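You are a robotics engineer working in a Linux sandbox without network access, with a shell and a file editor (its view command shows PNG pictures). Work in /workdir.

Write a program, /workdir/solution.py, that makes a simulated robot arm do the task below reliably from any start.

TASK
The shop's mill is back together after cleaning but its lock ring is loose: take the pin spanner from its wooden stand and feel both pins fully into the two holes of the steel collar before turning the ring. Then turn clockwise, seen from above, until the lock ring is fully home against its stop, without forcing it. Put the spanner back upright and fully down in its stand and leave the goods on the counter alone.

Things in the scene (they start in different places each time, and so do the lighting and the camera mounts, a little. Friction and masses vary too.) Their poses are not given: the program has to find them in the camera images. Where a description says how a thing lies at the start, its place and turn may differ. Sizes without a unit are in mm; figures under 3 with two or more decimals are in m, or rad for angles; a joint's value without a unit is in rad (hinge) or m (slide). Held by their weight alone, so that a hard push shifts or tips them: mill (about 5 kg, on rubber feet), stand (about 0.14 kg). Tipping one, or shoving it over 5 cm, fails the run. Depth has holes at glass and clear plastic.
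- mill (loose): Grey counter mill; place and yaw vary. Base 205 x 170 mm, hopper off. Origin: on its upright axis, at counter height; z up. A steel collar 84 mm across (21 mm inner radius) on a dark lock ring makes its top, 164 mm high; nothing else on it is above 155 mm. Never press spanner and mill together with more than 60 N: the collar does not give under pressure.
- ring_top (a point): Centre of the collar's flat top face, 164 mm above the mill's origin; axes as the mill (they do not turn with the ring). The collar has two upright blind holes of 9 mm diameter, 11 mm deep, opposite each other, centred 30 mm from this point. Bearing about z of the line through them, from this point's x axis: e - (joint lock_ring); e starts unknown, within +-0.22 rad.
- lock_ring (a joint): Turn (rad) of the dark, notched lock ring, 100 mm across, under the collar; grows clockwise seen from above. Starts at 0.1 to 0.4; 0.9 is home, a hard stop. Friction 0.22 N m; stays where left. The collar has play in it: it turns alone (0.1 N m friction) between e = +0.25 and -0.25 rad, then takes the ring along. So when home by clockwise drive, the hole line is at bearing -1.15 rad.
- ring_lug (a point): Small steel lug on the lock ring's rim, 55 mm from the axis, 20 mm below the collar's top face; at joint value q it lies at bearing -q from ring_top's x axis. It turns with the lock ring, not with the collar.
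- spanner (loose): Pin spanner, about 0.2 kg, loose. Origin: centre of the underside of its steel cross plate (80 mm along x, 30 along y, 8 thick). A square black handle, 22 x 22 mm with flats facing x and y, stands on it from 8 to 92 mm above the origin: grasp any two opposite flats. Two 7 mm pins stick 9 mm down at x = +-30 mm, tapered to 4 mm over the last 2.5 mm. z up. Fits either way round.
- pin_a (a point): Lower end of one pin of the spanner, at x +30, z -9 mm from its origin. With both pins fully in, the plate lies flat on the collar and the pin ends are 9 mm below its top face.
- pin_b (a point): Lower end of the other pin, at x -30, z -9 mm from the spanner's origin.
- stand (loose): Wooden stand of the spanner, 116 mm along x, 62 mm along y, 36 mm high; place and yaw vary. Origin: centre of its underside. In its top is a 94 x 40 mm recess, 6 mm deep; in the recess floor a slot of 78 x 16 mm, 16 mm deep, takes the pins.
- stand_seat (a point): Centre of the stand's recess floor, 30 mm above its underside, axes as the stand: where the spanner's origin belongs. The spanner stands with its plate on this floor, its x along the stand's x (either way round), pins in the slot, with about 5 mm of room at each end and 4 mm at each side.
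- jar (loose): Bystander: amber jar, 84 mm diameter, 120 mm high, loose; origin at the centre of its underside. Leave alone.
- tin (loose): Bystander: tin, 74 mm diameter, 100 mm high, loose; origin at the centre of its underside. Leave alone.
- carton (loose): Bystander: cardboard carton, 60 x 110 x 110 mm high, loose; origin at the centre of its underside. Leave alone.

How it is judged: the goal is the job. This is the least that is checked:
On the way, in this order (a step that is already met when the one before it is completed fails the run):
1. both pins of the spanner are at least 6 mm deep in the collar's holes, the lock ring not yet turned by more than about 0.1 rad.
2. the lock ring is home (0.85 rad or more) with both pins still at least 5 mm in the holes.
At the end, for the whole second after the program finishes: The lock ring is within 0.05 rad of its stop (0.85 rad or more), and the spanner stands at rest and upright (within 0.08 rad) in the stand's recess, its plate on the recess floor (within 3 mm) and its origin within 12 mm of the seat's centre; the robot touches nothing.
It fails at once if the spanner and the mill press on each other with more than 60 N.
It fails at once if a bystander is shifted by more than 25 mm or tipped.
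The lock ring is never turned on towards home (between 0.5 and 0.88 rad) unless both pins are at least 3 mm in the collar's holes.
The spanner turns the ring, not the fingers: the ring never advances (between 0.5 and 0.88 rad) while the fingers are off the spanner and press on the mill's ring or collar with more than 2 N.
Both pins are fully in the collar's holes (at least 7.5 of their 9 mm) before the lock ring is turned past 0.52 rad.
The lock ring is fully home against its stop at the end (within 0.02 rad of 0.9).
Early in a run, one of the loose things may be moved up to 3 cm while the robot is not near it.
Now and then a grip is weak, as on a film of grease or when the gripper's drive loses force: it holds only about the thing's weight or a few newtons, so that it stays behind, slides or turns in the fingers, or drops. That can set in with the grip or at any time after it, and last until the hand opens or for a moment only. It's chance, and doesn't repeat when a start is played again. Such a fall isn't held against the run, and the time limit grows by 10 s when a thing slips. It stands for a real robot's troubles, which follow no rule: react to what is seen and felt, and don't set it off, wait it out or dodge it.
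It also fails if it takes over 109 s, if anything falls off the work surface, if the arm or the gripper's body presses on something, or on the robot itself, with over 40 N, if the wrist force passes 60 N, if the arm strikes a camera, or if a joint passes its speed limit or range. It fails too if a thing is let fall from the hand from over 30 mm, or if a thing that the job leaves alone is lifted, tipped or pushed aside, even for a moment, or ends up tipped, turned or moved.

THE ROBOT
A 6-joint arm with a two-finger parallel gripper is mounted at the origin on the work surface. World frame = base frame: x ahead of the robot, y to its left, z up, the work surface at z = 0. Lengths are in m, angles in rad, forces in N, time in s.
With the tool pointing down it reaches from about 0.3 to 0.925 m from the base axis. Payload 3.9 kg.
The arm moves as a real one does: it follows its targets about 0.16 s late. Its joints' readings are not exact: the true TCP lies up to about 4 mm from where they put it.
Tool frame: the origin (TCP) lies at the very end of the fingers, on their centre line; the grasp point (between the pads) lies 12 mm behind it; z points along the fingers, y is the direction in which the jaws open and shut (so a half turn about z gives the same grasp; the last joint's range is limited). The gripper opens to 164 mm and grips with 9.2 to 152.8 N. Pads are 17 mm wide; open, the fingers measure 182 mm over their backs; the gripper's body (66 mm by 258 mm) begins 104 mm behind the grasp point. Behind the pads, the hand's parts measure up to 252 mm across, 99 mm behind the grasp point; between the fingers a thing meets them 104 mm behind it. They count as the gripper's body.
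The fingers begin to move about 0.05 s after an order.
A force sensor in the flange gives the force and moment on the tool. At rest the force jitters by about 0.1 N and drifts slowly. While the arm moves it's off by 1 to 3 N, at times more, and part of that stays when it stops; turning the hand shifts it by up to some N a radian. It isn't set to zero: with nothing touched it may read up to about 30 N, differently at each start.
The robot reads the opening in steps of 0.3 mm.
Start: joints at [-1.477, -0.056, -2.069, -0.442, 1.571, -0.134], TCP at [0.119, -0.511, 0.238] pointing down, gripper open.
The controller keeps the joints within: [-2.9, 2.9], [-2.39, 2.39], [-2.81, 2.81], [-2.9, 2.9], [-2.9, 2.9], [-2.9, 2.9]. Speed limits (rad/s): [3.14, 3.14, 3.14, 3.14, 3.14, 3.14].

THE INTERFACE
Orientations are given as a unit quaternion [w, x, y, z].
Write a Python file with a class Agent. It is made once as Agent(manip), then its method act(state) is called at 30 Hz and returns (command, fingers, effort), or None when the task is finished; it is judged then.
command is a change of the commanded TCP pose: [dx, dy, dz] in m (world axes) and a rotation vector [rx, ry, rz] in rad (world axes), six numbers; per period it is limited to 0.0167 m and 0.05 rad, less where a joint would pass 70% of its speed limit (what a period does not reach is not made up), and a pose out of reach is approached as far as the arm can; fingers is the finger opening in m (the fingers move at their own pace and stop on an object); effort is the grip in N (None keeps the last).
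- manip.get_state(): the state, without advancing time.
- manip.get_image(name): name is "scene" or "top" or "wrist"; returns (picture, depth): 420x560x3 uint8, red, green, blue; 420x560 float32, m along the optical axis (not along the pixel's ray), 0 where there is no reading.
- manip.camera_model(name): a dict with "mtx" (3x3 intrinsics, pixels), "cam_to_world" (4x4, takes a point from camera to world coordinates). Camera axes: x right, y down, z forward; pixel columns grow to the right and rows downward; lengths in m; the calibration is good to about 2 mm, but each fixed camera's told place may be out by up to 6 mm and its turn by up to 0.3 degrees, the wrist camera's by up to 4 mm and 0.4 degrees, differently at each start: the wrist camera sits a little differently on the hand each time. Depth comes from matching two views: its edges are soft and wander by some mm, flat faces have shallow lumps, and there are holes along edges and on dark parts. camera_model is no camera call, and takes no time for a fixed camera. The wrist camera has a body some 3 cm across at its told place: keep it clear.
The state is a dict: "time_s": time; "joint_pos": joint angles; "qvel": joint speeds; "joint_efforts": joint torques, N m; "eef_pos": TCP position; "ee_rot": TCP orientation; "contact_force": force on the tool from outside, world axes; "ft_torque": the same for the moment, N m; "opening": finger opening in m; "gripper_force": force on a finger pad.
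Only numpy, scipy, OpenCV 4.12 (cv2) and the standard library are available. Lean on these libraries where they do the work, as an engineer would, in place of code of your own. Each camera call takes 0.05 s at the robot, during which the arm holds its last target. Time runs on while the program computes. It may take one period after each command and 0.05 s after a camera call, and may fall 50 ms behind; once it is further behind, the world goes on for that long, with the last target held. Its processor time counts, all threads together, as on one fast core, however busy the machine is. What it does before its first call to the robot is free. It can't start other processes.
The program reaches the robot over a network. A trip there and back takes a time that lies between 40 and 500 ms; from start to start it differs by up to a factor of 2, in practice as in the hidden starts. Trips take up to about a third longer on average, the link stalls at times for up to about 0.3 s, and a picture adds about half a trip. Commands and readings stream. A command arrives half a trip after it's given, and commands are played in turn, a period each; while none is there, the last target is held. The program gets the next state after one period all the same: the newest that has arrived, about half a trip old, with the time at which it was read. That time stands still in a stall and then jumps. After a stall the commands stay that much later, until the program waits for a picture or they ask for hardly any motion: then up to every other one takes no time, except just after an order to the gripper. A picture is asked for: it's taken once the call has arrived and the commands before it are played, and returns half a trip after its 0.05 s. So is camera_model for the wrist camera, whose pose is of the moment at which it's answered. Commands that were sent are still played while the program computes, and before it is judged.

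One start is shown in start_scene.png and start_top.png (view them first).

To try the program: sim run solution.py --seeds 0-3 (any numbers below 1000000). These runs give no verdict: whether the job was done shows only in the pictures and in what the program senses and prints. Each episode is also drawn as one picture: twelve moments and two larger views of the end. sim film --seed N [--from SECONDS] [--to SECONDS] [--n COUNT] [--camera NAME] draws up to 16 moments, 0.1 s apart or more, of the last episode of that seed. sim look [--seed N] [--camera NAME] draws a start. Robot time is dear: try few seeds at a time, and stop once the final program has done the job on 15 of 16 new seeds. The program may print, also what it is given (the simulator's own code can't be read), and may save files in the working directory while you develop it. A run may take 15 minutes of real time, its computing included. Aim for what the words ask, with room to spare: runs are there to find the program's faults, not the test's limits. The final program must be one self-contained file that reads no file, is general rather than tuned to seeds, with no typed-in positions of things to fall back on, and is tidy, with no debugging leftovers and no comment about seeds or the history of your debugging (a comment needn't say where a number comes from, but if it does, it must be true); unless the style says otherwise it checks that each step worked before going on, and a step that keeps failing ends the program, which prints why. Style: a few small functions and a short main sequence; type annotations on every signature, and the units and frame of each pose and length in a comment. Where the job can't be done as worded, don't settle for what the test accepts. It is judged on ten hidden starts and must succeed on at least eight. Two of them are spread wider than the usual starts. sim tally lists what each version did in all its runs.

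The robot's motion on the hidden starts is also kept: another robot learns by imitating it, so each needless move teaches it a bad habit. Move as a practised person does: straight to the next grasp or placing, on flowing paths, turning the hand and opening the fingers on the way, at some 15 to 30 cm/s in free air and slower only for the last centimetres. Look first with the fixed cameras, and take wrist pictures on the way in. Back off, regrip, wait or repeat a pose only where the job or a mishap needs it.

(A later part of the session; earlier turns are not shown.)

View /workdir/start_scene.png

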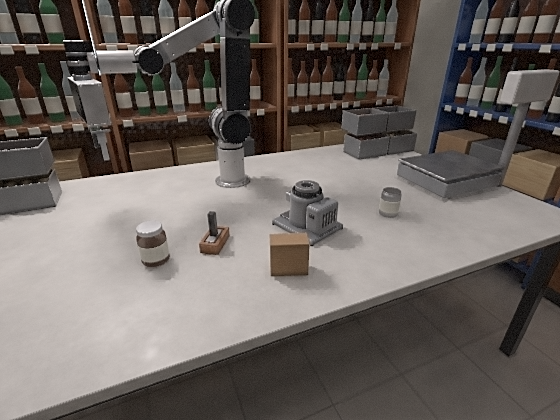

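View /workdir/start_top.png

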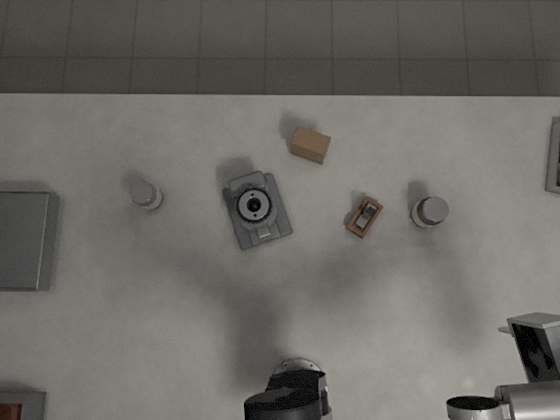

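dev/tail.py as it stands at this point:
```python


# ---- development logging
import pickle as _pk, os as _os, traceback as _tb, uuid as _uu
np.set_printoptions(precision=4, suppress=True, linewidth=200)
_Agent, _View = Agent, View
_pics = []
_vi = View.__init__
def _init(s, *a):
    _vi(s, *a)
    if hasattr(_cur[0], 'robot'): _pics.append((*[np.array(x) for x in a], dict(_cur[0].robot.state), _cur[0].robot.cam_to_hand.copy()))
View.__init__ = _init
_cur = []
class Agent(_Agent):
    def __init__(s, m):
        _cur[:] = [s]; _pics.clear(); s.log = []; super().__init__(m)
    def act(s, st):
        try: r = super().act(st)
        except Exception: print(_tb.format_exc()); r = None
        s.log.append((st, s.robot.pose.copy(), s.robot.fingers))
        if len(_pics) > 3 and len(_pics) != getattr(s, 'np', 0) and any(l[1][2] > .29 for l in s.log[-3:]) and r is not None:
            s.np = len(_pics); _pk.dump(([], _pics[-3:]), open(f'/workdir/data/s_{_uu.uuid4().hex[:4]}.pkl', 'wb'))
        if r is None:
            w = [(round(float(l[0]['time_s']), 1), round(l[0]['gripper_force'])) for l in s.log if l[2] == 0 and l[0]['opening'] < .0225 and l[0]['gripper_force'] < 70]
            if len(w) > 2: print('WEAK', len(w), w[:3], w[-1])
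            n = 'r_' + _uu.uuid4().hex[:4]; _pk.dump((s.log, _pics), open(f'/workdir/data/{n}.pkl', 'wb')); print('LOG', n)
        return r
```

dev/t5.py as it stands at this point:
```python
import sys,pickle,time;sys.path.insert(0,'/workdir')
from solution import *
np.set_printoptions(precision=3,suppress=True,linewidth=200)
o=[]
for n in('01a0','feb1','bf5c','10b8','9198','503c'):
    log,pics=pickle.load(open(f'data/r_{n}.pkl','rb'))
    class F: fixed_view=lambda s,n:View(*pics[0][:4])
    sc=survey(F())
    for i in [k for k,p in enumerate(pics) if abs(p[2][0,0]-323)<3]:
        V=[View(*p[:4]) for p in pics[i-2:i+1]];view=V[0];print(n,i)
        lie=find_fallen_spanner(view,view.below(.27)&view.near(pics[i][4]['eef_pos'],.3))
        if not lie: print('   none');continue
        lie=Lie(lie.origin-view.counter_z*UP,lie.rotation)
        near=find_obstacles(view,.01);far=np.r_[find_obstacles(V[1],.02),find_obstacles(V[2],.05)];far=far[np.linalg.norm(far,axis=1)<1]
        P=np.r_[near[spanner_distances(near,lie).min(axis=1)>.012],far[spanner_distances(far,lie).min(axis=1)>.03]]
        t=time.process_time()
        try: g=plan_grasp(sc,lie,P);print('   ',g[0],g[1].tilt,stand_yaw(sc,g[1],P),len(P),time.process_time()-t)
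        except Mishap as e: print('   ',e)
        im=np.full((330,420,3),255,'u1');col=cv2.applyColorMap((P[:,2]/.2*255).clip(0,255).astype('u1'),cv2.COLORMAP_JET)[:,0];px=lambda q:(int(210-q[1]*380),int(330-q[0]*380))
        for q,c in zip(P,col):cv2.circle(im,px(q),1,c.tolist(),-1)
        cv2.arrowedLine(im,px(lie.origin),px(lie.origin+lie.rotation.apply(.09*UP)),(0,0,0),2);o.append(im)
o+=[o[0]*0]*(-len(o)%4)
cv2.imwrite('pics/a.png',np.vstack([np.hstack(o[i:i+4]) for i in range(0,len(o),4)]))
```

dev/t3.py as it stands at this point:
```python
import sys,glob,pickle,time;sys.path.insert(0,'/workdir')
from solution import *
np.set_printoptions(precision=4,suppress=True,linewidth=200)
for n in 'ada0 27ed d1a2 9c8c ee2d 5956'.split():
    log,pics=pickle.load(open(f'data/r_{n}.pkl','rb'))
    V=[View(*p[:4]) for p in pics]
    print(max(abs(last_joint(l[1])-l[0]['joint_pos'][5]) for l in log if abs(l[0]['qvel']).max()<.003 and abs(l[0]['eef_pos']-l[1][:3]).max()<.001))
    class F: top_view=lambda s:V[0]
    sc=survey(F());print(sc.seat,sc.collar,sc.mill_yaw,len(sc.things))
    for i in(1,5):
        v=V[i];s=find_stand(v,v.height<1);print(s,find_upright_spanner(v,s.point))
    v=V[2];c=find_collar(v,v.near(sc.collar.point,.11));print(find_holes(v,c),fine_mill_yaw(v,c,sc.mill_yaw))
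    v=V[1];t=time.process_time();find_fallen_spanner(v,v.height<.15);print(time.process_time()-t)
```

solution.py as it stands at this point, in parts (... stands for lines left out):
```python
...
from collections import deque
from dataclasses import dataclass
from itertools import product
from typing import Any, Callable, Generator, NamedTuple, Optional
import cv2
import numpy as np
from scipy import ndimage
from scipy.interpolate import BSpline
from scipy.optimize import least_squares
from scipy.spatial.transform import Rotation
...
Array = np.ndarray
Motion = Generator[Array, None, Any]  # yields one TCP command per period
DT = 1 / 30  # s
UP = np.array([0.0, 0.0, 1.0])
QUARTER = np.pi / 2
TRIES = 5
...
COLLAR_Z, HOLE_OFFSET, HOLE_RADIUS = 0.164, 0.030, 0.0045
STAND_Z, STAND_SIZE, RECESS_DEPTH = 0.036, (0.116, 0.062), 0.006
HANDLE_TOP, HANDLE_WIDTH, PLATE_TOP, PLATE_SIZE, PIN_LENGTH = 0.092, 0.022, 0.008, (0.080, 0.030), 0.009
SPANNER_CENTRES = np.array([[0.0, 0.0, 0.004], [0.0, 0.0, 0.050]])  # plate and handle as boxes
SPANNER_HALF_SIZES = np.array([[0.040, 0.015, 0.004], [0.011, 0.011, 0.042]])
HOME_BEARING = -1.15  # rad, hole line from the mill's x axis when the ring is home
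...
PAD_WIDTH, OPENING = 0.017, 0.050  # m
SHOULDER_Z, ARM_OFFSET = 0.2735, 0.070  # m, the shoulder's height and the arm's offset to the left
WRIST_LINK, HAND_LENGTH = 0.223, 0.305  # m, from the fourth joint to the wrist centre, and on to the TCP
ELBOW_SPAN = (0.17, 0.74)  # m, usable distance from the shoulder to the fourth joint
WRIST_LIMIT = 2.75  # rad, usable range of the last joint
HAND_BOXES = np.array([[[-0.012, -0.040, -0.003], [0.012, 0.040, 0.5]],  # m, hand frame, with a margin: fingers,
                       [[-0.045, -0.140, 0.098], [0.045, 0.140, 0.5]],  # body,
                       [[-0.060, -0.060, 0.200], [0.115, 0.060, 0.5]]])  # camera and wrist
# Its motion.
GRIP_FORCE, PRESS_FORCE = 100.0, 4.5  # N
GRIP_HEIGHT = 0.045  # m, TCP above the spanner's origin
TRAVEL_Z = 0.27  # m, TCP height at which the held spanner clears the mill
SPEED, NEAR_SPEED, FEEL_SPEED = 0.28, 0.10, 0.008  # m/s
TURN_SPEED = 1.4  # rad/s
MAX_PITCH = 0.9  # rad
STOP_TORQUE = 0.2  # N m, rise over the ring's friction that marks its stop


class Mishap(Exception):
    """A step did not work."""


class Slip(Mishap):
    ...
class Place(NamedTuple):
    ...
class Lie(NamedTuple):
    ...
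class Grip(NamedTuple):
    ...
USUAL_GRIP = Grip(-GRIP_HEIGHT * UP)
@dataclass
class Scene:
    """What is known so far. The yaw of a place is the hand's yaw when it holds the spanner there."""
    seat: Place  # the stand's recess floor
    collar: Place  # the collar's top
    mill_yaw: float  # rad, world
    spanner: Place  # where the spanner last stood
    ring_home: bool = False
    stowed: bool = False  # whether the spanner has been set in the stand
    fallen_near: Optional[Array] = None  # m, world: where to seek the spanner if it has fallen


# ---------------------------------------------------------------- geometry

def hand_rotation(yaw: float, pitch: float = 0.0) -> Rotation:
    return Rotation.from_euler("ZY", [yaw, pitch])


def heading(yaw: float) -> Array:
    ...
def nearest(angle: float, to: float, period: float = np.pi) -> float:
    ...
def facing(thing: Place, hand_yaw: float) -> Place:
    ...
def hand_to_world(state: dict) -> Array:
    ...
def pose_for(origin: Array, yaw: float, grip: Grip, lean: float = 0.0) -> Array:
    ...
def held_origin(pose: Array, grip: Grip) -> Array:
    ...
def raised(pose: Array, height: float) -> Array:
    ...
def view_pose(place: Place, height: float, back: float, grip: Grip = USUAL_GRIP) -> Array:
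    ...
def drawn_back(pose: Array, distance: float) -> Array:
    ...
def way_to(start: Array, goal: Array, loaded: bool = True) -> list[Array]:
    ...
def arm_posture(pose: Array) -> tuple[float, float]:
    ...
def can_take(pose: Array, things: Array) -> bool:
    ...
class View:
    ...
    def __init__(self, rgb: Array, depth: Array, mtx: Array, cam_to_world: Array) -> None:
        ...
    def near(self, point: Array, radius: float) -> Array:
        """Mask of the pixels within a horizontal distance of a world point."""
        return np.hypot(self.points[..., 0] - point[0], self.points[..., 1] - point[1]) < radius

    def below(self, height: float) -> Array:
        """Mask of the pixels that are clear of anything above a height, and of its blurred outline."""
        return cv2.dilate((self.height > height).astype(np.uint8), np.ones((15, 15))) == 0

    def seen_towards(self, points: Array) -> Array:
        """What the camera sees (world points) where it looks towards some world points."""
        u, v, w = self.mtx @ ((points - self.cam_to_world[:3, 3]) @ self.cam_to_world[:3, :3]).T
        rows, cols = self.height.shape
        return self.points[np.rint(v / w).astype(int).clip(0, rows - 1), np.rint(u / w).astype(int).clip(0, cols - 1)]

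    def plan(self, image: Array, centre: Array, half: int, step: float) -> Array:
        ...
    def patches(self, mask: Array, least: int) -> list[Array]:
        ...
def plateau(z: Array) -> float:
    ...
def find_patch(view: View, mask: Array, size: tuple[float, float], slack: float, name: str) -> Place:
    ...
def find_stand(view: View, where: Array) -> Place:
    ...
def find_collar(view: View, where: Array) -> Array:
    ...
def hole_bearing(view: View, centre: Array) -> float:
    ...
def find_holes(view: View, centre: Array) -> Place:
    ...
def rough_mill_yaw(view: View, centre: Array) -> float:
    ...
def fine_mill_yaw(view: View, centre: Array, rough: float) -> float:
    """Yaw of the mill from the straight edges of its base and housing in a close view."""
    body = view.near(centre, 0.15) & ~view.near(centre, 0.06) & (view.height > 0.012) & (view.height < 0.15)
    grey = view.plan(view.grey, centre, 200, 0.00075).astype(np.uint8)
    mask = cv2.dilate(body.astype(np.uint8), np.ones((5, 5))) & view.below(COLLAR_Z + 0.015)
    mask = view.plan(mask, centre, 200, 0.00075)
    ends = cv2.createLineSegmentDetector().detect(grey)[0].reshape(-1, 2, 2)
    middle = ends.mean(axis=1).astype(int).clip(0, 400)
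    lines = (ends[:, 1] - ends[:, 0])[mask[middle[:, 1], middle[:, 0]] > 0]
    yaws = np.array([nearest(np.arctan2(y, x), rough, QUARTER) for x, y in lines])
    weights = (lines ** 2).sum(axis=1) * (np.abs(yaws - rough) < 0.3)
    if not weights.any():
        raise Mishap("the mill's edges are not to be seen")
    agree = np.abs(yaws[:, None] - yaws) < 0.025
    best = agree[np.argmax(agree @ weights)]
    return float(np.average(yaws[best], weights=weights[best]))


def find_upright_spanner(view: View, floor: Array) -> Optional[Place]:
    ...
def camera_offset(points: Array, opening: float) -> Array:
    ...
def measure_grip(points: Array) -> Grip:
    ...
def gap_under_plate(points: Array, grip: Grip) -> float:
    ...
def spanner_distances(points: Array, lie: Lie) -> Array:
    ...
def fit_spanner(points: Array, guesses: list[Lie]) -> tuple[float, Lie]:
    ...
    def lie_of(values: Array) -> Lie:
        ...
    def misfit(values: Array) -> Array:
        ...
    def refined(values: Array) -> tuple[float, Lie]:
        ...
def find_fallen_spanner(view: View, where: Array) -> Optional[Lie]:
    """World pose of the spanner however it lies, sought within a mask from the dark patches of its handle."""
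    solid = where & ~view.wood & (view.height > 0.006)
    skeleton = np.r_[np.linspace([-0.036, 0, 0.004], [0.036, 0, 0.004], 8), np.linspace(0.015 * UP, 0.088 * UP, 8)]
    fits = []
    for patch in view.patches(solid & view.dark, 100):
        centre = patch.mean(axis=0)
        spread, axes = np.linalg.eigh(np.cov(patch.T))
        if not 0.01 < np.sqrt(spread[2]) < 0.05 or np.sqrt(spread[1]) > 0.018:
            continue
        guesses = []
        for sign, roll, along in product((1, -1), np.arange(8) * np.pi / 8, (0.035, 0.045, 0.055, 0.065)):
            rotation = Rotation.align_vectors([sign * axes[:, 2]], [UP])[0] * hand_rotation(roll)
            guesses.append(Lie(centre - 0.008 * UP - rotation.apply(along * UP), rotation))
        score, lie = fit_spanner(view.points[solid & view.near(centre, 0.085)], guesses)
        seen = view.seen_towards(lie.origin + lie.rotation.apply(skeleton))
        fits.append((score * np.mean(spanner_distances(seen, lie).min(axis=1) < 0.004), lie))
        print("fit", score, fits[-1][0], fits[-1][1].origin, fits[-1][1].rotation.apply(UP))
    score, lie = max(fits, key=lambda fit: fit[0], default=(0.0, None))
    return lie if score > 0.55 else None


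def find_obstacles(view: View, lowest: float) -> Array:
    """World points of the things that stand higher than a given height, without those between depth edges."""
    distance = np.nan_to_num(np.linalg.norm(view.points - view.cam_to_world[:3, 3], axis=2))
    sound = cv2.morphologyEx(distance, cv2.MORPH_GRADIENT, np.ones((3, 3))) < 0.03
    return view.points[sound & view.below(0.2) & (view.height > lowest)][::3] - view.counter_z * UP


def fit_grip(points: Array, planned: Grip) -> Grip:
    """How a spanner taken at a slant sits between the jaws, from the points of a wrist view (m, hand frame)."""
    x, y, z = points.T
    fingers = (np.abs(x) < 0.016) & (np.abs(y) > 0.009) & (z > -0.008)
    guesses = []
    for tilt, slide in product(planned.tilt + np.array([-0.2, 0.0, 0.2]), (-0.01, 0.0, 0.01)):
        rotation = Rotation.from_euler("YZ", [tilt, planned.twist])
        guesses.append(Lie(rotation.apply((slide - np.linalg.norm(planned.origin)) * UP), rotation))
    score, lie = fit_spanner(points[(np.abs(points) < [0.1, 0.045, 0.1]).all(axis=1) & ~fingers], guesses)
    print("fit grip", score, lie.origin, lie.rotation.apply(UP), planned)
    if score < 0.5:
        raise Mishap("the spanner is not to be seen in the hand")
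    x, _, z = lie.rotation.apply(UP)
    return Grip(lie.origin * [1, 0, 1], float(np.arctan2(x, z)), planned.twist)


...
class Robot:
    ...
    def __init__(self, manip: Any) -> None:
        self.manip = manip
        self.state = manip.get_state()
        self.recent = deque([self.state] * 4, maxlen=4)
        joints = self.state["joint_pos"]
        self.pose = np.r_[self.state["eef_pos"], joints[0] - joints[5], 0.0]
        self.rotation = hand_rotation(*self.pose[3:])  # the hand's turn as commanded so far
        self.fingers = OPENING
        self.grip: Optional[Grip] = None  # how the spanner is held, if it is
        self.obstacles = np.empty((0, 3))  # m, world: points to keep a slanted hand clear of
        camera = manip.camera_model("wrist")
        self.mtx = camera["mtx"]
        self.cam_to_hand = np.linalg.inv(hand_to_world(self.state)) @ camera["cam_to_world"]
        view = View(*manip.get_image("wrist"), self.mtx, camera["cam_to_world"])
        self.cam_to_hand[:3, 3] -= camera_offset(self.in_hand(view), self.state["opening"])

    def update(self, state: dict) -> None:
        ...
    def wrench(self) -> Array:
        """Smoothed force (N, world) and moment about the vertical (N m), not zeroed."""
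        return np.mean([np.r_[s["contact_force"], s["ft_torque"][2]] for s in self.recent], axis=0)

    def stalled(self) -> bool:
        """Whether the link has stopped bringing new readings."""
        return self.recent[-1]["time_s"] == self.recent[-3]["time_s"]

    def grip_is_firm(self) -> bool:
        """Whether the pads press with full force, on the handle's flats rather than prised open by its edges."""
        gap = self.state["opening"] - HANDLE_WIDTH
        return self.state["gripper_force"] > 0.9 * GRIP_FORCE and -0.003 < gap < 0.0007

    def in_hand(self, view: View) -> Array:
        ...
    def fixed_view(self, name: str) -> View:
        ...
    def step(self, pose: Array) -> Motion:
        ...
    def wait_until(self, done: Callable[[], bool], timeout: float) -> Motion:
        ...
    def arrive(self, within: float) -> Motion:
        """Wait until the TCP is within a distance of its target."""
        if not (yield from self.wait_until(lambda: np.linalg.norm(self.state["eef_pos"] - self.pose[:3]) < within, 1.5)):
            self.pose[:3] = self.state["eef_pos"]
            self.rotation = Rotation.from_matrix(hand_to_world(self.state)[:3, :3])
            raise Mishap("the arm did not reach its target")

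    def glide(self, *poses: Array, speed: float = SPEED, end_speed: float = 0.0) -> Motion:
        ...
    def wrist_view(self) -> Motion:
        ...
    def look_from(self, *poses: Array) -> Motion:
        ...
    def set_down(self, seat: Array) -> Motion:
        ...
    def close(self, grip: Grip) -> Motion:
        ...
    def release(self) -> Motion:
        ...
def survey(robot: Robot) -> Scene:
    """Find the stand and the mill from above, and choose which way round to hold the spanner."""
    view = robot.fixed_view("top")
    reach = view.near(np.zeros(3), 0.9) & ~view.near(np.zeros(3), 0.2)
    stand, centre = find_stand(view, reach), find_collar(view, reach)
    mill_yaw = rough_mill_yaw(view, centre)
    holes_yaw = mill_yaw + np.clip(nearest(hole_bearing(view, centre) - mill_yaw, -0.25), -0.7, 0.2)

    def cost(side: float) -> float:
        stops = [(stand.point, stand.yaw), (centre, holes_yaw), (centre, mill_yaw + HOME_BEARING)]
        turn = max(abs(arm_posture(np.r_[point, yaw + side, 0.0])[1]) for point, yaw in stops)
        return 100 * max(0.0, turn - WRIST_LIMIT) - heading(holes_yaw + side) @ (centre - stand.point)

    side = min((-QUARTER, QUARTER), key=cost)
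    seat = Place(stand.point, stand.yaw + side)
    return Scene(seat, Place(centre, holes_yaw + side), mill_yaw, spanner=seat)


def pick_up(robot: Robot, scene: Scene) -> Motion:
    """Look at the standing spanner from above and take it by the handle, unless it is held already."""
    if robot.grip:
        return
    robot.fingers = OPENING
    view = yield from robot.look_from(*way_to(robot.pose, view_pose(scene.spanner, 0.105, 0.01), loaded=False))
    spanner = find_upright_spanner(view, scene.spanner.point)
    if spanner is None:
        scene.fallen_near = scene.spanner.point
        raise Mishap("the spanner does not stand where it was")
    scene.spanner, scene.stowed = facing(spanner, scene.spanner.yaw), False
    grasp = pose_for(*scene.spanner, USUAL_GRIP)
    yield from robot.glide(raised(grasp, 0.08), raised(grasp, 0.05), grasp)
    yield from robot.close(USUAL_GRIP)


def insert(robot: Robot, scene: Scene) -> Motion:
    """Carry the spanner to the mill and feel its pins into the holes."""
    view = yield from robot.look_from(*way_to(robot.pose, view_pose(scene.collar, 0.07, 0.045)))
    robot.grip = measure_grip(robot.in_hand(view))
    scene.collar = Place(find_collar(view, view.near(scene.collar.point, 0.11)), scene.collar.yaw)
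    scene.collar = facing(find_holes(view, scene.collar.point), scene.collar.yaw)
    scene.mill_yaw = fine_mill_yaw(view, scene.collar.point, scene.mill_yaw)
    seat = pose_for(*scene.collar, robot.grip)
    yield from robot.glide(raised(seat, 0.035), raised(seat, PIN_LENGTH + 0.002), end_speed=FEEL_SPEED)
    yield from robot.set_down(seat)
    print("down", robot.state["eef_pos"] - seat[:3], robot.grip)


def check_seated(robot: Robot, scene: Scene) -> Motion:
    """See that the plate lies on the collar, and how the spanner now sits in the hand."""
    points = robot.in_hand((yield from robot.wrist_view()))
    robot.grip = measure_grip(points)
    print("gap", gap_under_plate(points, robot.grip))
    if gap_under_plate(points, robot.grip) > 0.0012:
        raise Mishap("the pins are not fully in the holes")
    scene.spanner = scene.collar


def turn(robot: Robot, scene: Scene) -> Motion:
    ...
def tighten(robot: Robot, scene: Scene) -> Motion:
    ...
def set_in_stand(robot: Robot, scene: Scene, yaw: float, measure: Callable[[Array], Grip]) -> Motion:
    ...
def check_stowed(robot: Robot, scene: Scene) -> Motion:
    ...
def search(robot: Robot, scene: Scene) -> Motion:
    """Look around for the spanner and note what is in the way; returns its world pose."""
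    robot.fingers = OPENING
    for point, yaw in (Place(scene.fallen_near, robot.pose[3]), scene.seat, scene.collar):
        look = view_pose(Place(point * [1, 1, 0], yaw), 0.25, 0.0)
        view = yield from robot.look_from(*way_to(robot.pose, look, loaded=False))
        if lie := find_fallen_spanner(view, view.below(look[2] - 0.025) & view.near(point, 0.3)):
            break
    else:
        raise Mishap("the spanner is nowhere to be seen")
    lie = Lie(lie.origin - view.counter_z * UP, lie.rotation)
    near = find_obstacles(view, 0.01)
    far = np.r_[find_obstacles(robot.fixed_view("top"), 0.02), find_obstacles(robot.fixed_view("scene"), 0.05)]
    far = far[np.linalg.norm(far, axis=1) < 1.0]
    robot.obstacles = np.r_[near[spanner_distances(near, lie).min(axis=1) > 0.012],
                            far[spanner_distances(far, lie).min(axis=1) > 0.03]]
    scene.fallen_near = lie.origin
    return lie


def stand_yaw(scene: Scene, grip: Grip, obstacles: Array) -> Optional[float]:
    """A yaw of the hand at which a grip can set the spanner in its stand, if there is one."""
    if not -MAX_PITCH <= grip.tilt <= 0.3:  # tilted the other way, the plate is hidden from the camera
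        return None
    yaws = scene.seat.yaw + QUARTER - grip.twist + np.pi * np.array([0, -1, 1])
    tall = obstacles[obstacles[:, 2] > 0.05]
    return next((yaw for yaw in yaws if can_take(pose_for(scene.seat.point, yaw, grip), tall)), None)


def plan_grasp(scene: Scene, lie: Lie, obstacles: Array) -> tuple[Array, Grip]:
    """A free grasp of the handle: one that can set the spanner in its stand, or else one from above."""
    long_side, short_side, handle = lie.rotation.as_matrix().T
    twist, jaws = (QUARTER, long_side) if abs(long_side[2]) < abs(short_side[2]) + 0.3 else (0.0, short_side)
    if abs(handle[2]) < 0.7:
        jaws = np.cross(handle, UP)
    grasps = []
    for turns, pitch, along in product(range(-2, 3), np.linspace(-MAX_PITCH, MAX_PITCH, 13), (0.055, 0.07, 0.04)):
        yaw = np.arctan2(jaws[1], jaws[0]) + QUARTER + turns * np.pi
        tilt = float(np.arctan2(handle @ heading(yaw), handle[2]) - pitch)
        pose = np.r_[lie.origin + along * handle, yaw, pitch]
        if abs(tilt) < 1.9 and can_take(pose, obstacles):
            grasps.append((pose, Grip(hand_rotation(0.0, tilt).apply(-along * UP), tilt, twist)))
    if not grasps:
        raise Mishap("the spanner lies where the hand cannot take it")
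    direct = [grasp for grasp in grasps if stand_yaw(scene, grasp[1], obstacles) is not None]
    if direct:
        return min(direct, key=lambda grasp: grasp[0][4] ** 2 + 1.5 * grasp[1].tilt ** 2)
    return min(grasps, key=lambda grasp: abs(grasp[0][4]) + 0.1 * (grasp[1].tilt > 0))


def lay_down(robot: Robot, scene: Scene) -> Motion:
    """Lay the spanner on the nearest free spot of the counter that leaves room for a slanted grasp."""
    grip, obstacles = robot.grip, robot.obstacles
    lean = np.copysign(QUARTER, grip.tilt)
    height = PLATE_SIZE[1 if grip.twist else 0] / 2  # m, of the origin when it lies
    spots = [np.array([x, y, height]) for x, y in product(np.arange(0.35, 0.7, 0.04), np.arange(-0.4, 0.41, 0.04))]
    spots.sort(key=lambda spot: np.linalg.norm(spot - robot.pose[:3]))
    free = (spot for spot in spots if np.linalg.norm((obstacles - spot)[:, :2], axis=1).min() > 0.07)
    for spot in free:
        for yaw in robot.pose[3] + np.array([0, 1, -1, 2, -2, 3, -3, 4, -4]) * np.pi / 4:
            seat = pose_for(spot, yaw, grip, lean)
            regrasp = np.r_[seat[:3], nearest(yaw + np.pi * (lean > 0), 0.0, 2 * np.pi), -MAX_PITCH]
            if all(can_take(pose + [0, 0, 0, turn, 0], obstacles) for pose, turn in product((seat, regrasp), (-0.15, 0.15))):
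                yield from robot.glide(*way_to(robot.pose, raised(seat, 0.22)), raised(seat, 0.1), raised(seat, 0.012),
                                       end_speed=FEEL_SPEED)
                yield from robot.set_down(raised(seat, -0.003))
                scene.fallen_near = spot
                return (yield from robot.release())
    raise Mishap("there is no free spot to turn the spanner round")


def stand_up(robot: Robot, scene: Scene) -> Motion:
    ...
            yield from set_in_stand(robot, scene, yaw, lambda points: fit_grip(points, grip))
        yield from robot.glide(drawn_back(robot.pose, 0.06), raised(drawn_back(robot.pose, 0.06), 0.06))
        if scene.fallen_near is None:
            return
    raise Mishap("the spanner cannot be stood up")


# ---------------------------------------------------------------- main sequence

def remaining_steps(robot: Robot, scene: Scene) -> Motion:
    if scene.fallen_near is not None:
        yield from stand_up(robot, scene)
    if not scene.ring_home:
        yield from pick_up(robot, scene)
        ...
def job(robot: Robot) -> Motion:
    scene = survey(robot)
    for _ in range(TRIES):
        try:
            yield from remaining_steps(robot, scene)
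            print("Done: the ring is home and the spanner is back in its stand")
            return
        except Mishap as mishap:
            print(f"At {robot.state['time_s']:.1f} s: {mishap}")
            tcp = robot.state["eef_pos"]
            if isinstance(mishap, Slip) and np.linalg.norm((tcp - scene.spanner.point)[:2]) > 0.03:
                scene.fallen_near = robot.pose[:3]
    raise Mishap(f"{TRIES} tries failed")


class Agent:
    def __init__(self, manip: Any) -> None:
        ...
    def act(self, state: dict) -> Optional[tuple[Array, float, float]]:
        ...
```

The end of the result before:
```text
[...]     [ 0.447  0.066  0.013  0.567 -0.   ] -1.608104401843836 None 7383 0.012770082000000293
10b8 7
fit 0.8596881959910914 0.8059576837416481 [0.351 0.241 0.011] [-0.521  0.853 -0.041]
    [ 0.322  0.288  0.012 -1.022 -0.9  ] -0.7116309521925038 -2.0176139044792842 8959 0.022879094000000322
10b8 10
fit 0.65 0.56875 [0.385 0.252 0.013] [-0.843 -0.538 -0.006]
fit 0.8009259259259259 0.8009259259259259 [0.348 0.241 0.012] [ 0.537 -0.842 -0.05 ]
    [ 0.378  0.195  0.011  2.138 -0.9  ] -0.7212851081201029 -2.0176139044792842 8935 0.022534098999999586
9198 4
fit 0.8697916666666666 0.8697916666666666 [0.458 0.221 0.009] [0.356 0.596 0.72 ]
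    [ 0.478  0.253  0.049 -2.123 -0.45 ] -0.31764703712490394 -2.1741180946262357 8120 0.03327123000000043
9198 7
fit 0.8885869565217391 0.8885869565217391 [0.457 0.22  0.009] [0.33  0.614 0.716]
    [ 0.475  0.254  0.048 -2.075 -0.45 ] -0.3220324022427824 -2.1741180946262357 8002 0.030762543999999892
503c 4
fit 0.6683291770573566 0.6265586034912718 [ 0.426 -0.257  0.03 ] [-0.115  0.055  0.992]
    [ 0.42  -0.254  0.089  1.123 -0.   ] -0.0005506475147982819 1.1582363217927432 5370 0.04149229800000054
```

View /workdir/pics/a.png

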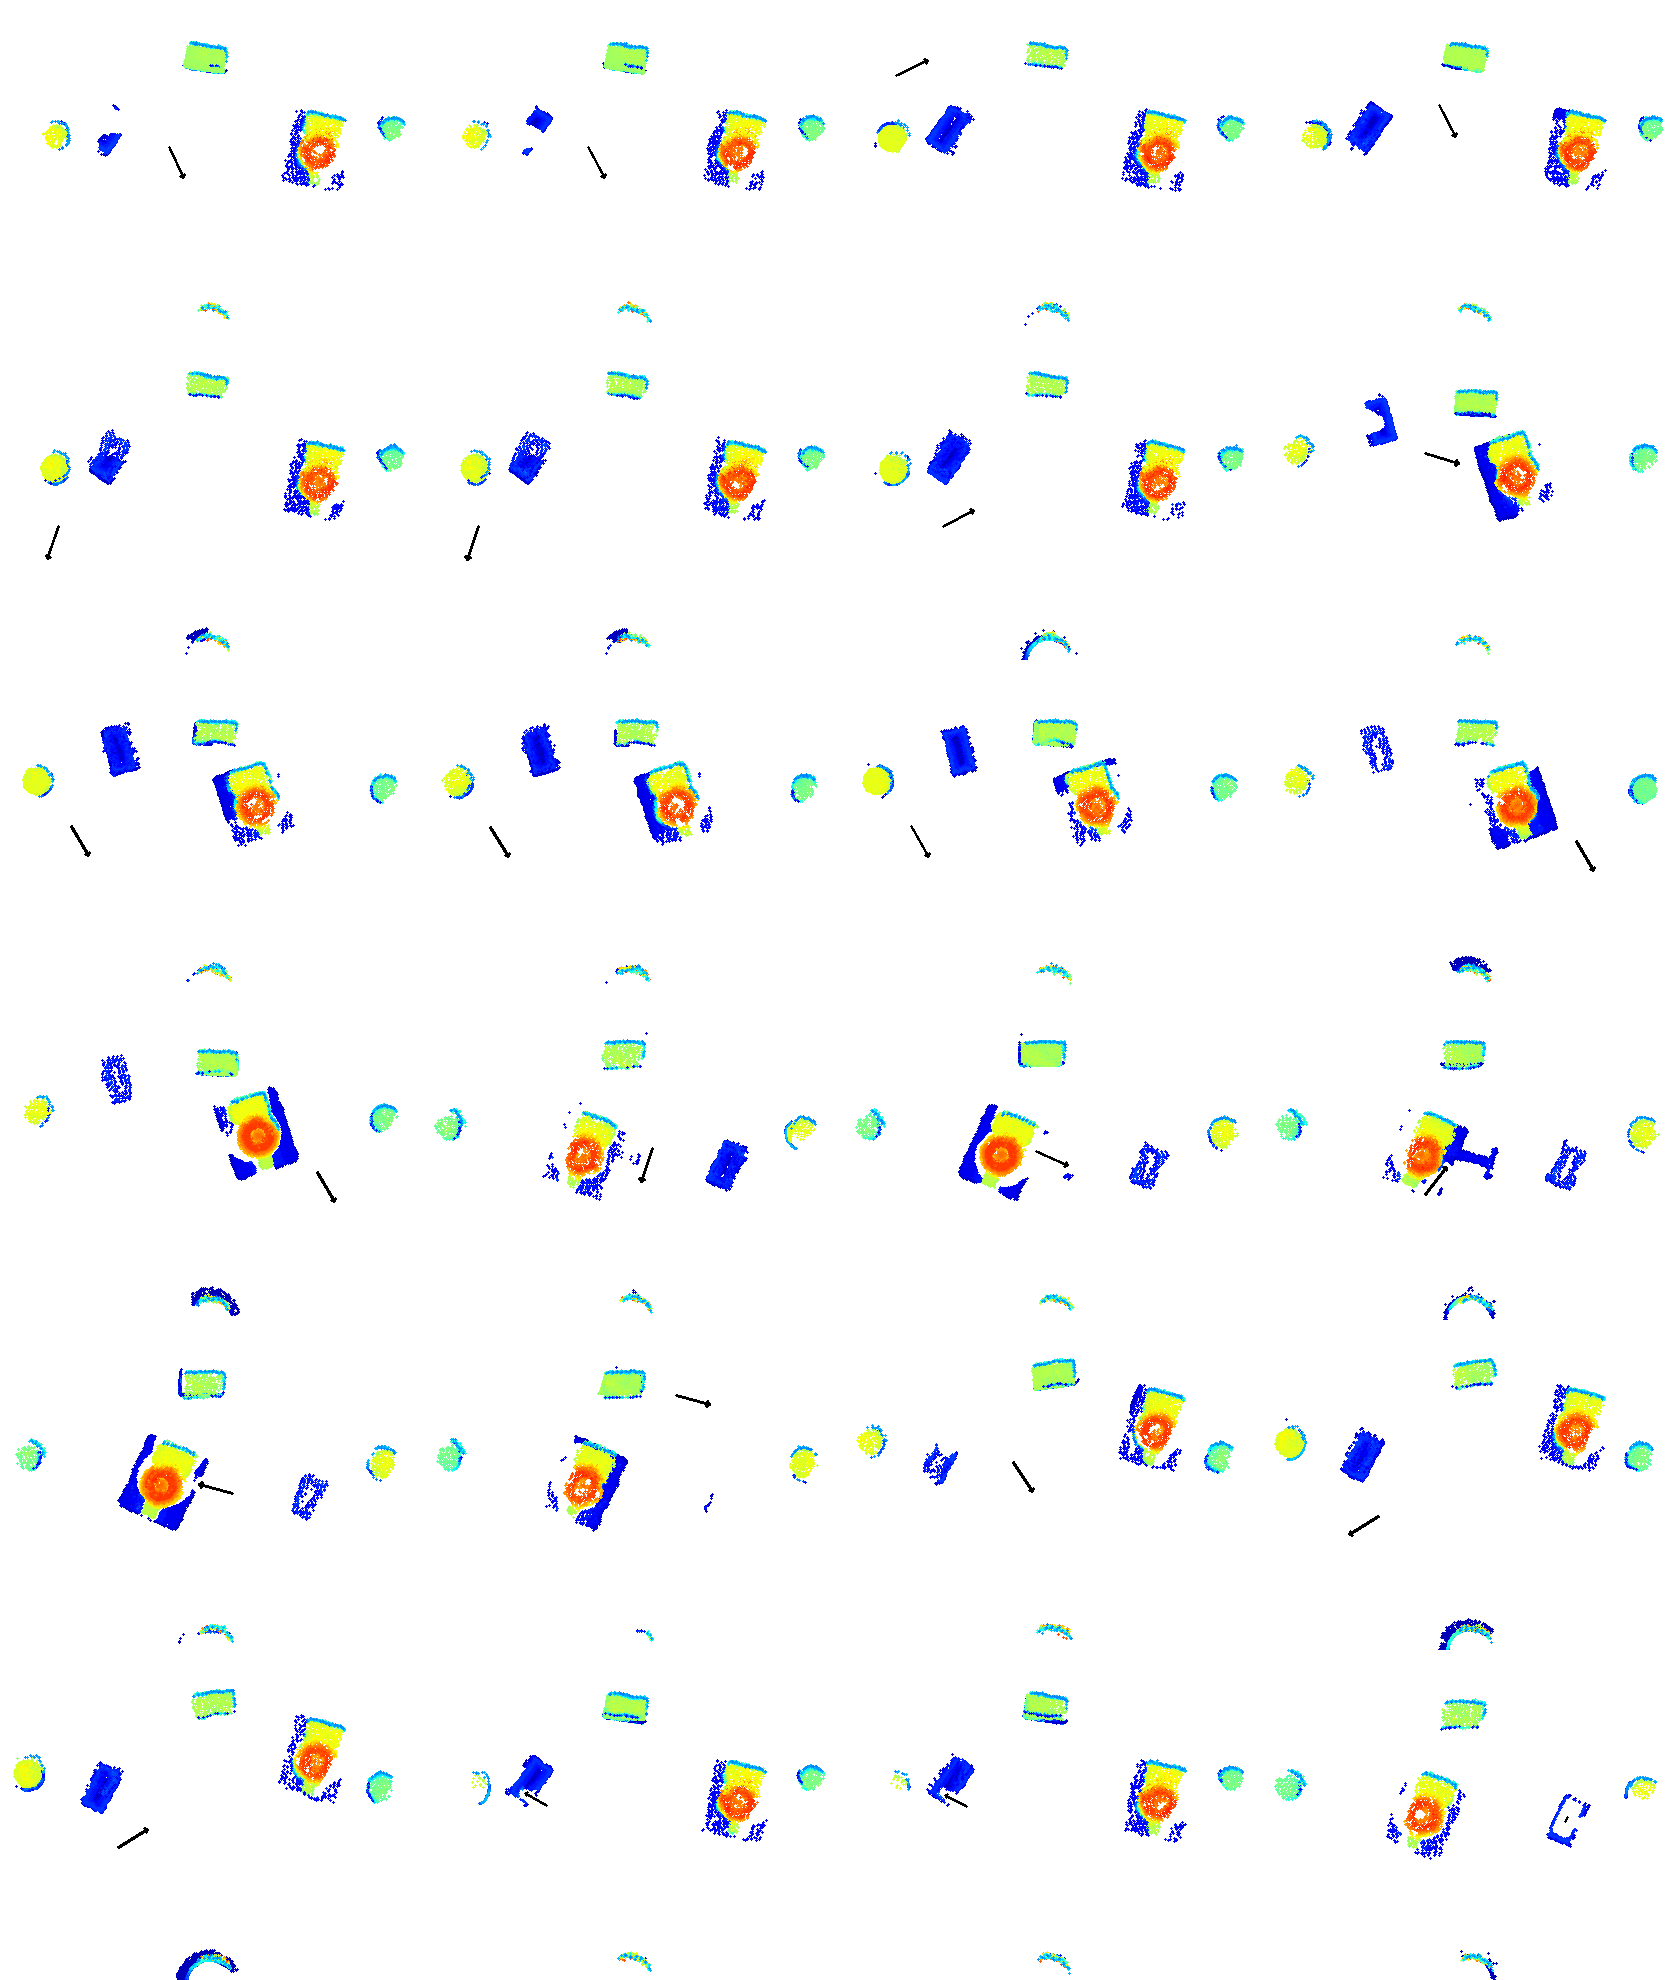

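```bash
cd /workdir; python3 - <<'E'
import re
s=open('solution.py').read()
def rep(a,b,n=1):
    global s
    assert s.count(a)==n,(a,s.count(a))
    s=s.replace(a,b)
def cut(a,b,new):
    global s
    i=s.index(a);j=s.index(b,i) if b else len(s);s=s[:i]+new+s[j:]
s=re.sub(r' +print\("(fit|fit grip|down|gap|turned|placed|final|grasp)",.*\n','',s)
rep('''    def seen_towards''','''    def sound(self) -> Array:
        """Mask of the pixels that are not at a jump in depth, where the readings blur."""
        distance = np.nan_to_num(np.linalg.norm(self.points - self.cam_to_world[:3, 3], axis=2), nan=0.0)
        return ndimage.maximum_filter(distance, 3) - ndimage.minimum_filter(np.where(distance, distance, 9), 3) < 0.025

    def seen_towards''')
rep("np.nan_to_num(np.linalg.norm(self.points - self.cam_to_world[:3, 3], axis=2), nan=0.0)\n        return ndimage.maximum_filter(distance, 3) - ndimage.minimum_filter(np.where(distance, distance, 9), 3) < 0.025",
"np.linalg.norm(self.points - self.cam_to_world[:3, 3], axis=2)\n        nearest_seen = ndimage.minimum_filter(np.nan_to_num(distance, nan=np.inf), 3)\n        return ndimage.maximum_filter(np.nan_to_num(distance), 3) - nearest_seen < 0.025")
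cut('    """World points of the things that stand higher','def fit_grip','''    """World points, N x 3, of the things on the counter that stand higher than a given height."""
    return view.points[view.sound() & view.below(0.2) & (view.height > lowest)][::3] - view.counter_z * UP


''')
rep("    solid = where & ~view.wood & (view.height > 0.006)\n","    solid, sound = where & ~view.wood & (view.height > 0.006), view.sound()\n")
rep("view.points[solid & view.near(centre, 0.085)]","view.points[solid & sound & view.near(centre, 0.085)]")
rep("if score > 0.55 else None","if score > 0.72 else None")
rep("body = view.near(centre, 0.15) & ~view.near(centre, 0.06) & (view.height > 0.012) & (view.height < 0.15)","body = view.near(centre, 0.135) & ~view.near(centre, 0.06) & ~view.wood & (view.height > 0.012)")
rep("        self.obstacles = np.empty((0, 3))  # m, world: points to keep a slanted hand clear of\n","")
rep("if it has fallen\n","if it has fallen\n    obstacles: Optional[Array] = None  # m, world, N x 3: the things around a fallen spanner\n")
rep("    ring_home: bool = False\n","    misses: int = 0  # how often the pins have missed the holes\n    ring_home: bool = False\n")
s=s.replace("robot.obstacles","scene.obstacles")
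rep("def stand_yaw(scene: Scene, grip: Grip, obstacles: Array)","def stand_yaw(scene: Scene, grip: Grip)")
rep("tall = obstacles[obstacles[:, 2] > 0.05]","tall = scene.obstacles[scene.obstacles[:, 2] > 0.05]")
rep("def plan_grasp(scene: Scene, lie: Lie, obstacles: Array)","def plan_grasp(scene: Scene, lie: Lie)")
rep("1.9 and can_take(pose, obstacles)","1.9 and can_take(pose, scene.obstacles)")
rep("stand_yaw(scene, grasp[1], obstacles)","stand_yaw(scene, grasp[1])")
rep("STOP_TORQUE =","AIM_SHIFTS = 0.002 * np.array([[0, 0, 0], [1, 0, 0], [-1, 0, 0], [0, 1, 0], [0, -1, 0]])  # m, hand frame, per miss\nSTOP_TORQUE =")
rep("    seat = pose_for(*scene.collar, robot.grip)\n","    seat = pose_for(*scene.collar, robot.grip)\n    seat[:3] += hand_rotation(seat[3]).apply(AIM_SHIFTS[scene.misses])\n")
rep('''        raise Mishap("the pins are not fully''','''        scene.misses += 1
        raise Mishap("the pins are not fully''')
cut('    def cost(side','def pick_up','''    def cost(yaws: tuple[float, float]) -> float:
        """Of the hand's yaws at stand and mill: stay in the wrist's range, turn little, let the camera lead."""
        at_stand, at_mill = yaws
        at_home = at_mill + mill_yaw + HOME_BEARING - holes_yaw
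        stops = [(stand.point, at_stand), (centre, at_mill), (centre, at_home)]
        wrist = max(abs(arm_posture(np.r_[point, yaw, 0.0])[1]) for point, yaw in stops)
        turning = abs(at_mill - at_stand) + abs(at_home - at_stand)
        return 100 * max(0.0, wrist - WRIST_LIMIT) + 0.2 * turning - heading(at_mill) @ (centre - stand.point)

    sides = np.array([-QUARTER, QUARTER])
    at_stand, at_mill = min(product(stand.yaw + sides, holes_yaw + sides), key=cost)
    seat = Place(stand.point, at_stand)
    return Scene(seat, Place(centre, at_mill), mill_yaw, spanner=seat)


''')
rep('''        if not (yield from self.wait_until(lambda: np.linalg.norm(self.state["eef_pos"] - self.pose[:3]) < within, 1.5)):
''','''        if not (yield from self.wait_until(lambda: self.lag() < within, 1.5)):
''')
rep('''    def grip_is_firm''','''    def lag(self) -> float:
        """Distance (m) from the TCP's reading to its target."""
        return float(np.linalg.norm(self.state["eef_pos"] - self.pose[:3]))

    def grip_is_firm''')
cut('def lay_down','# ---------------------------------------------------------------- main sequence','''def plan_laying(scene: Scene, pose: Array, grip: Grip) -> Array:
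    """Pose that lays the spanner on the nearest free spot of the counter with room for a slanted grasp."""
    lean = np.copysign(QUARTER, grip.tilt)
    height = PLATE_SIZE[1 if grip.twist else 0] / 2  # m, of the origin when it lies
    spots = [np.array([x, y, height]) for x, y in product(np.arange(0.35, 0.7, 0.04), np.arange(-0.4, 0.41, 0.04))]
    for spot in sorted(spots, key=lambda spot: np.linalg.norm(spot - pose[:3])):
        if np.linalg.norm((scene.obstacles - spot)[:, :2], axis=1).min() < 0.07:
            continue
        for yaw in pose[3] + np.array([0, 1, -1, 2, -2, 3, -3, 4, -4]) * np.pi / 4:
            laying = pose_for(spot, yaw, grip, lean)
            regrasp = np.r_[laying[:3], nearest(yaw + np.pi * (lean > 0), 0.0, 2 * np.pi), -MAX_PITCH]
            if all(can_take(stop + [0, 0, 0, error, 0], scene.obstacles)
                   for stop, error in product((laying, regrasp), (-0.15, 0.15))):
                return laying
    raise Mishap("there is no free spot to turn the spanner round")


def take_fallen(robot: Robot, scene: Scene) -> Motion:
    lie = yield from search(robot, scene)
    grasp, grip = plan_grasp(scene, lie)
    back = drawn_back(grasp, 0.06)
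    yield from robot.glide(*way_to(robot.pose, raised(back, 0.1), loaded=False), back, drawn_back(grasp, 0.03))
    yield from robot.glide(grasp, speed=NEAR_SPEED)
    yield from robot.close(grip)


def lay_down(robot: Robot, scene: Scene) -> Motion:
    laying = plan_laying(scene, robot.pose, robot.grip)
    yield from robot.glide(*way_to(robot.pose, raised(laying, 0.22)), raised(laying, 0.1), raised(laying, 0.012),
                           end_speed=FEEL_SPEED)
    yield from robot.set_down(raised(laying, -0.003))
    scene.fallen_near = laying[:3]
    yield from robot.release()


def stand_up(robot: Robot, scene: Scene) -> Motion:
    """Take the fallen spanner and set it in its stand, laying it down once more if the hand needs the room."""
    for _ in range(3):
        if not robot.grip:
            yield from take_fallen(robot, scene)
        yaw = stand_yaw(scene, robot.grip)
        if yaw is None:
            yield from lay_down(robot, scene)
        else:
            yield from set_in_stand(robot, scene, yaw, lambda points: fit_grip(points, robot.grip))
        clear = drawn_back(robot.pose, 0.06)
        yield from robot.glide(clear, raised(clear, 0.06))
        if scene.fallen_near is None:
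            return
    raise Mishap("the spanner cannot be stood up")


''')
cut('            tcp = robot.state["eef_pos"]','    raise Mishap(f"{TRIES}','''            away = np.linalg.norm((robot.state["eef_pos"] - scene.spanner.point)[:2])
            if isinstance(mishap, Slip) and away > 0.05:
                scene.fallen_near = robot.pose[:3].copy()
''')
rep('''                            far[spanner''','''                            far[spanner''')
open('solution.py','w').write(s)
t=open('dev/tail.py').read()
t=t[:t.index("        if len(_pics) > 3")]+t[t.index("        if r is None:\n"):]
t+='''
def _spy(name, show):
    f = globals()[name]
    def g(*a):
        r = f(*a); print(' ', name, show(r, a)); return r
    globals()[name] = g
_spy('gap_under_plate', lambda r, a: '%.2f mm, grip %s %.2f' % (r * 1e3, a[1].origin * 1e3, a[1].tilt))
_spy('plan_grasp', lambda r, a: (r[0], round(r[1].tilt, 2), r[1].twist))
_spy('plan_laying', lambda r, a: r)
_turn = turn
def turn(robot, scene):
    r = yield from _turn(robot, scene)
    h = nearest(scene.mill_yaw + HOME_BEARING + QUARTER, robot.pose[3])
    print('  turn felt', r, 'target beyond home %.3f' % (h - robot.pose[3] + .055), 'mill yaw %.2f' % scene.mill_yaw, scene.collar.point); return r
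_fu = find_upright_spanner
def find_upright_spanner(v, p):
    r = _fu(v, p)
    if _cur[0].robot.state['time_s'] > 15: print('  upright', r and (r.point - p) * 1e3)
    return r
'''
open('dev/tail.py','w').write(t)
t=open('dev/t5.py').read()
t=t.replace("try: g=plan_grasp(sc,lie,P)","sc.obstacles=P\n        try: g=plan_grasp(sc,lie)").replace("stand_yaw(sc,g[1],P)","stand_yaw(sc,g[1])").replace("o=[]\n","o=[]\nimport solution\n_f=solution.fit_spanner\ndef ff(*a):\n    r=_f(*a);print('      s %.2f'%r[0],r[1].origin);return r\nsolution.fit_spanner=ff\n",1)
open('dev/t5.py','w').write(t)
t=open('dev/t3.py').read()
t=t.replace("top_view=lambda s:","fixed_view=lambda s,n:").replace(",len(sc.things)","").replace("last_joint(l[1])","arm_posture(l[1])[1]").replace("find_fallen_spanner(v,v.height<.15);","print(bool(find_fallen_spanner(v,v.height<.15)),end=' ');")
open('dev/t3.py','w').write(t)
E
python3 dev/t5.py | cut -c1-110; python3 dev/t3.py | cut -c1-200
```

```text
01a0 4
      s 0.82 [0.481 0.108 0.015]
    [ 0.432  0.084  0.013  0.448 -0.   ] -1.607411384216522 None 7210 0.011635270999999836
01a0 7
      s 0.87 [0.481 0.107 0.014]
    [ 0.432  0.083  0.012  0.457 -0.   ] -1.599014291764608 None 7448 0.012954760000000176
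01a0 10
      s 0.84 [0.67  0.403 0.015]
    [ 0.694  0.354  0.012  2.028 -0.9  ] -0.7218198861120112 -2.2128858637725735 7534 0.021297704000000195
01a0 13
      s 0.80 [0.59  0.08  0.014]
    [ 0.541  0.055  0.013  0.485 -0.9  ] -0.7123325519026639 -2.2128858637725735 9084 0.028408346999999612
01a0 16
      s 0.84 [0.351 0.398 0.015]
    [ 0.299  0.416  0.012 -0.325 -0.9  ] -0.7268156688453872 -2.2128858637725735 9336 0.023038563000000067
01a0 19
      s 0.85 [0.35  0.399 0.014]
    [ 0.298  0.416  0.012 -0.319 -0.9  ] -0.7143109552151786 -2.2128858637725735 9378 0.023489678000000236
01a0 22
      s 0.82 [0.352 0.28  0.015]
    [ 0.378  0.231  0.012  2.058 -0.9  ] -0.7227246811008711 -2.2128858637725735 8395 0.021963627999999957
feb1 4
      s 0.86 [0.543 0.116 0.013]
    [ 0.531  0.078  0.013  1.271 -0.   ] -1.6058776926866458 None 10803 0.020940629000000044
feb1 7
      s 0.48 [0.669 0.262 0.015]
      s 0.85 [0.431 0.364 0.013]
    [ 0.383  0.337  0.012  0.511 -0.9  ] -0.720244280471129 -1.3031985382228584 9523 0.014096357999999753
feb1 10
      s 0.89 [0.558 0.24  0.01 ]
      s 0.86 [0.427 0.366 0.012]
    [ 0.381  0.337  0.013  0.554 -0.9  ] -0.6996773744512835 -1.3031985382228584 9120 0.015325735999999424
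feb1 13
      s 0.78 [0.43  0.365 0.014]
      s 0.68 [ 0.555 -0.052  0.011]
    [ 0.382  0.339  0.013  0.509 -0.9  ] -0.7265233813131252 -1.3031985382228584 10068 0.014403640000000273
feb1 16
      s 0.45 [ 0.488 -0.165  0.155]
      s 0.76 [ 0.542 -0.165  0.014]
      s 0.86 [ 0.391 -0.278  0.013]
    [ 0.344 -0.307  0.012  0.543 -0.9  ] -0.7298690638283555 -1.3031985382228584 11673 0.025948958999999938
feb1 21
      s 0.84 [ 0.39  -0.283  0.013]
      s 0.47 [ 0.469 -0.166  0.153]
    [ 0.342 -0.309  0.012  0.509 -0.9  ] -0.7210088788744976 -1.3031985382228584 12394 0.027301059000000016
bf5c 5
      s 0.52 [ 0.444 -0.069  0.016]
   none
bf5c 10
      s 0.45 [0.395 0.134 0.149]
      s 0.71 [ 0.413 -0.056  0.013]
   none
bf5c 13
      s 0.52 [0.459 0.091 0.147]
      s 0.58 [0.33  0.112 0.007]
      s 0.59 [0.443 0.052 0.003]
   none
bf5c 16
      s 0.40 [0.395 0.137 0.152]
      s 0.78 [ 0.41  -0.059  0.01 ]
    [ 0.425 -0.006  0.013 -1.848 -0.   ] -1.610271099611552 None 11634 0.021058739999999965
bf5c 19
      s 0.66 [0.535 0.101 0.107]
      s 0.86 [ 0.671 -0.122  0.011]
    [ 0.656 -0.175  0.013  1.301 -0.9  ] -0.7166417079085675 1.1161708934266148 11385 0.02492705800000028
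10b8 4
      s 0.88 [0.493 0.096 0.012]
    [ 0.447  0.066  0.013  0.574 -0.   ] -1.609193666638114 None 7553 0.012867751000000816
10b8 7
      s 0.86 [0.351 0.241 0.011]
    [ 0.322  0.288  0.012 -1.022 -0.9  ] -0.7116309521925038 -2.0176139044792842 9268 0.026121227000000857
10b8 10
      s 0.63 [0.386 0.253 0.012]
      s 0.80 [0.347 0.24  0.012]
    [ 0.377  0.195  0.011  2.151 -0.9  ] -0.7166542008738058 -2.0176139044792842 9190 0.022675522000000115
9198 4
      s 0.86 [0.458 0.22  0.01 ]
    [ 0.478  0.253  0.049 -2.136 -0.45 ] -0.32222060434870947 -2.1741180946262357 8284 0.03321990900000049
9198 7
      s 0.88 [0.456 0.221 0.01 ]
    [ 0.474  0.255  0.048 -2.074 -0.45 ] -0.32420828065767593 -2.1741180946262357 8154 0.03114009200000023
503c 4
      s 0.74 [ 0.426 -0.257  0.03 ]
   none
0.08088488801182403
Place(point=array([0.5607, 0.0898, 0.0397]), yaw=np.float64(-1.9908732371318534)) Place(point=array([ 0.41  , -0.1343,  0.1708]), yaw=np.float64(-1.8675022996339319)) 0.0750596418813334
Place(point=array([0.5591, 0.0985, 0.0294]), yaw=-0.4050356428162978) Place(point=array([0.5552, 0.0971, 0.0293]), yaw=-0.4119522716413977)
Place(point=array([0.559 , 0.0981, 0.0297]), yaw=-0.40250217767130536) Place(point=array([0.5597, 0.097 , 0.0296]), yaw=-0.4062701511396041)
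Place(point=array([ 0.4292, -0.1381,  0.1633]), yaw=2.8341148723348093) 0.07185839127662381
True 0.17863753399999993
0.09984272294906688
Place(point=array([ 0.5115, -0.2492,  0.0322]), yaw=np.float64(1.180433902636608)) Place(point=array([0.5186, 0.2253, 0.1652]), yaw=np.float64(0.6283185307179586)) -0.3128421799476975
Place(point=array([ 0.517, -0.247,  0.024]), yaw=-0.3777198658314642) Place(point=array([ 0.5195, -0.2439,  0.024 ]), yaw=-0.3847756448235202)
Place(point=array([ 0.5164, -0.2471,  0.0243]), yaw=-0.3854415682540946) Place(point=array([ 0.5182, -0.247 ,  0.0242]), yaw=-0.37768364684063904)
Place(point=array([0.5392, 0.2209, 0.1581]), yaw=2.219084079465831) -0.3706732132961664
True 0.08781179799999994
0.10116789934334314
Place(point=array([0.3972, 0.2093, 0.027 ]), yaw=np.float64(-2.164866006683191)) Place(point=array([ 0.3812, -0.2333,  0.161 ]), yaw=np.float64(-2.3387411976724017)) -0.27022253867129464
Place(point=array([0.3919, 0.2087, 0.0243]), yaw=-0.5546335238873734) Place(point=array([0.3956, 0.2054, 0.0244]), yaw=-0.5724990071650335)
Place(point=array([0.3918, 0.2082, 0.0246]), yaw=-0.5428574250212073) Place(point=array([0.3917, 0.2086, 0.0249]), yaw=-0.5407246990412444)
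Place(point=array([ 0.3552, -0.2209,  0.1587]), yaw=2.3766537232770277) -0.19815561287644898
True 0.09100061100000012
0.04664396695669315
Place(point=array([ 0.487 , -0.197 ,  0.0313]), yaw=np.float64(1.420516010694488)) Place(point=array([0.4789, 0.1807, 0.1623]), yaw=np.float64(0.9250245035569948)) -0.03718649413117081
Place(point=array([ 0.4844, -0.1932,  0.0284]), yaw=-0.2040876217126968) Place(point=array([ 0.482 , -0.1926,  0.0287]), yaw=-0.2441267839634378)
Place(point=array([ 0.484 , -0.1931,  0.0288]), yaw=-0.20344992778967708) Place(point=array([ 0.4852, -0.1937,  0.0292]), yaw=-0.200557468529742)
Place(point=array([0.5034, 0.1829, 0.1625]), yaw=2.4875161942767594) -0.11187178481172569
True 0.07853711399999996
0.047724673839421916
Place(point=array([0.5444, 0.1388, 0.0311]), yaw=np.float64(-1.1872321206617396)) Place(point=array([ 0.4173, -0.0685,  0.1638]), yaw=np.float64(-2.0420352248333655)) -0.2739265857917008
Place(point=array([0.5437, 0.1418, 0.027 ]), yaw=0.38409560663916853) Place(point=array([0.5438, 0.1422, 0.0273]), yaw=0.366118903096484)
Place(point=array([0.5431, 0.1408, 0.0276]), yaw=0.38641458744786883) Place(point=array([0.5442, 0.142 , 0.0277]), yaw=0.3908134970679207)
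Place(point=array([ 0.4035, -0.0726,  0.1615]), yaw=2.6602871243777058) -0.24774590989374937
True 0.08974118200000003
0.046492281643734756
Place(point=array([ 0.4338, -0.2375,  0.037 ]), yaw=np.float64(1.3715470029926013)) Place(point=array([0.4445, 0.2053, 0.1691]), yaw=np.float64(1.53588974175501)) 0.2561402261519272
Place(point=array([ 0.4315, -0.2312,  0.0299]), yaw=-0.16434739929431608) Place(point=array([ 0.4309, -0.2315,  0.0294]), yaw=-0.20231954906499272)
Place(point=array([ 0.4313, -0.2305,  0.0303]), yaw=-0.16860739177400674) Place(point=array([ 0.4314, -0.2323,  0.0298]), yaw=-0.16718379901330493)
Place(point=array([0.4576, 0.2138, 0.164 ]), yaw=3.102359163836994) 0.25557074661471596
True 0.09045523000000033
```

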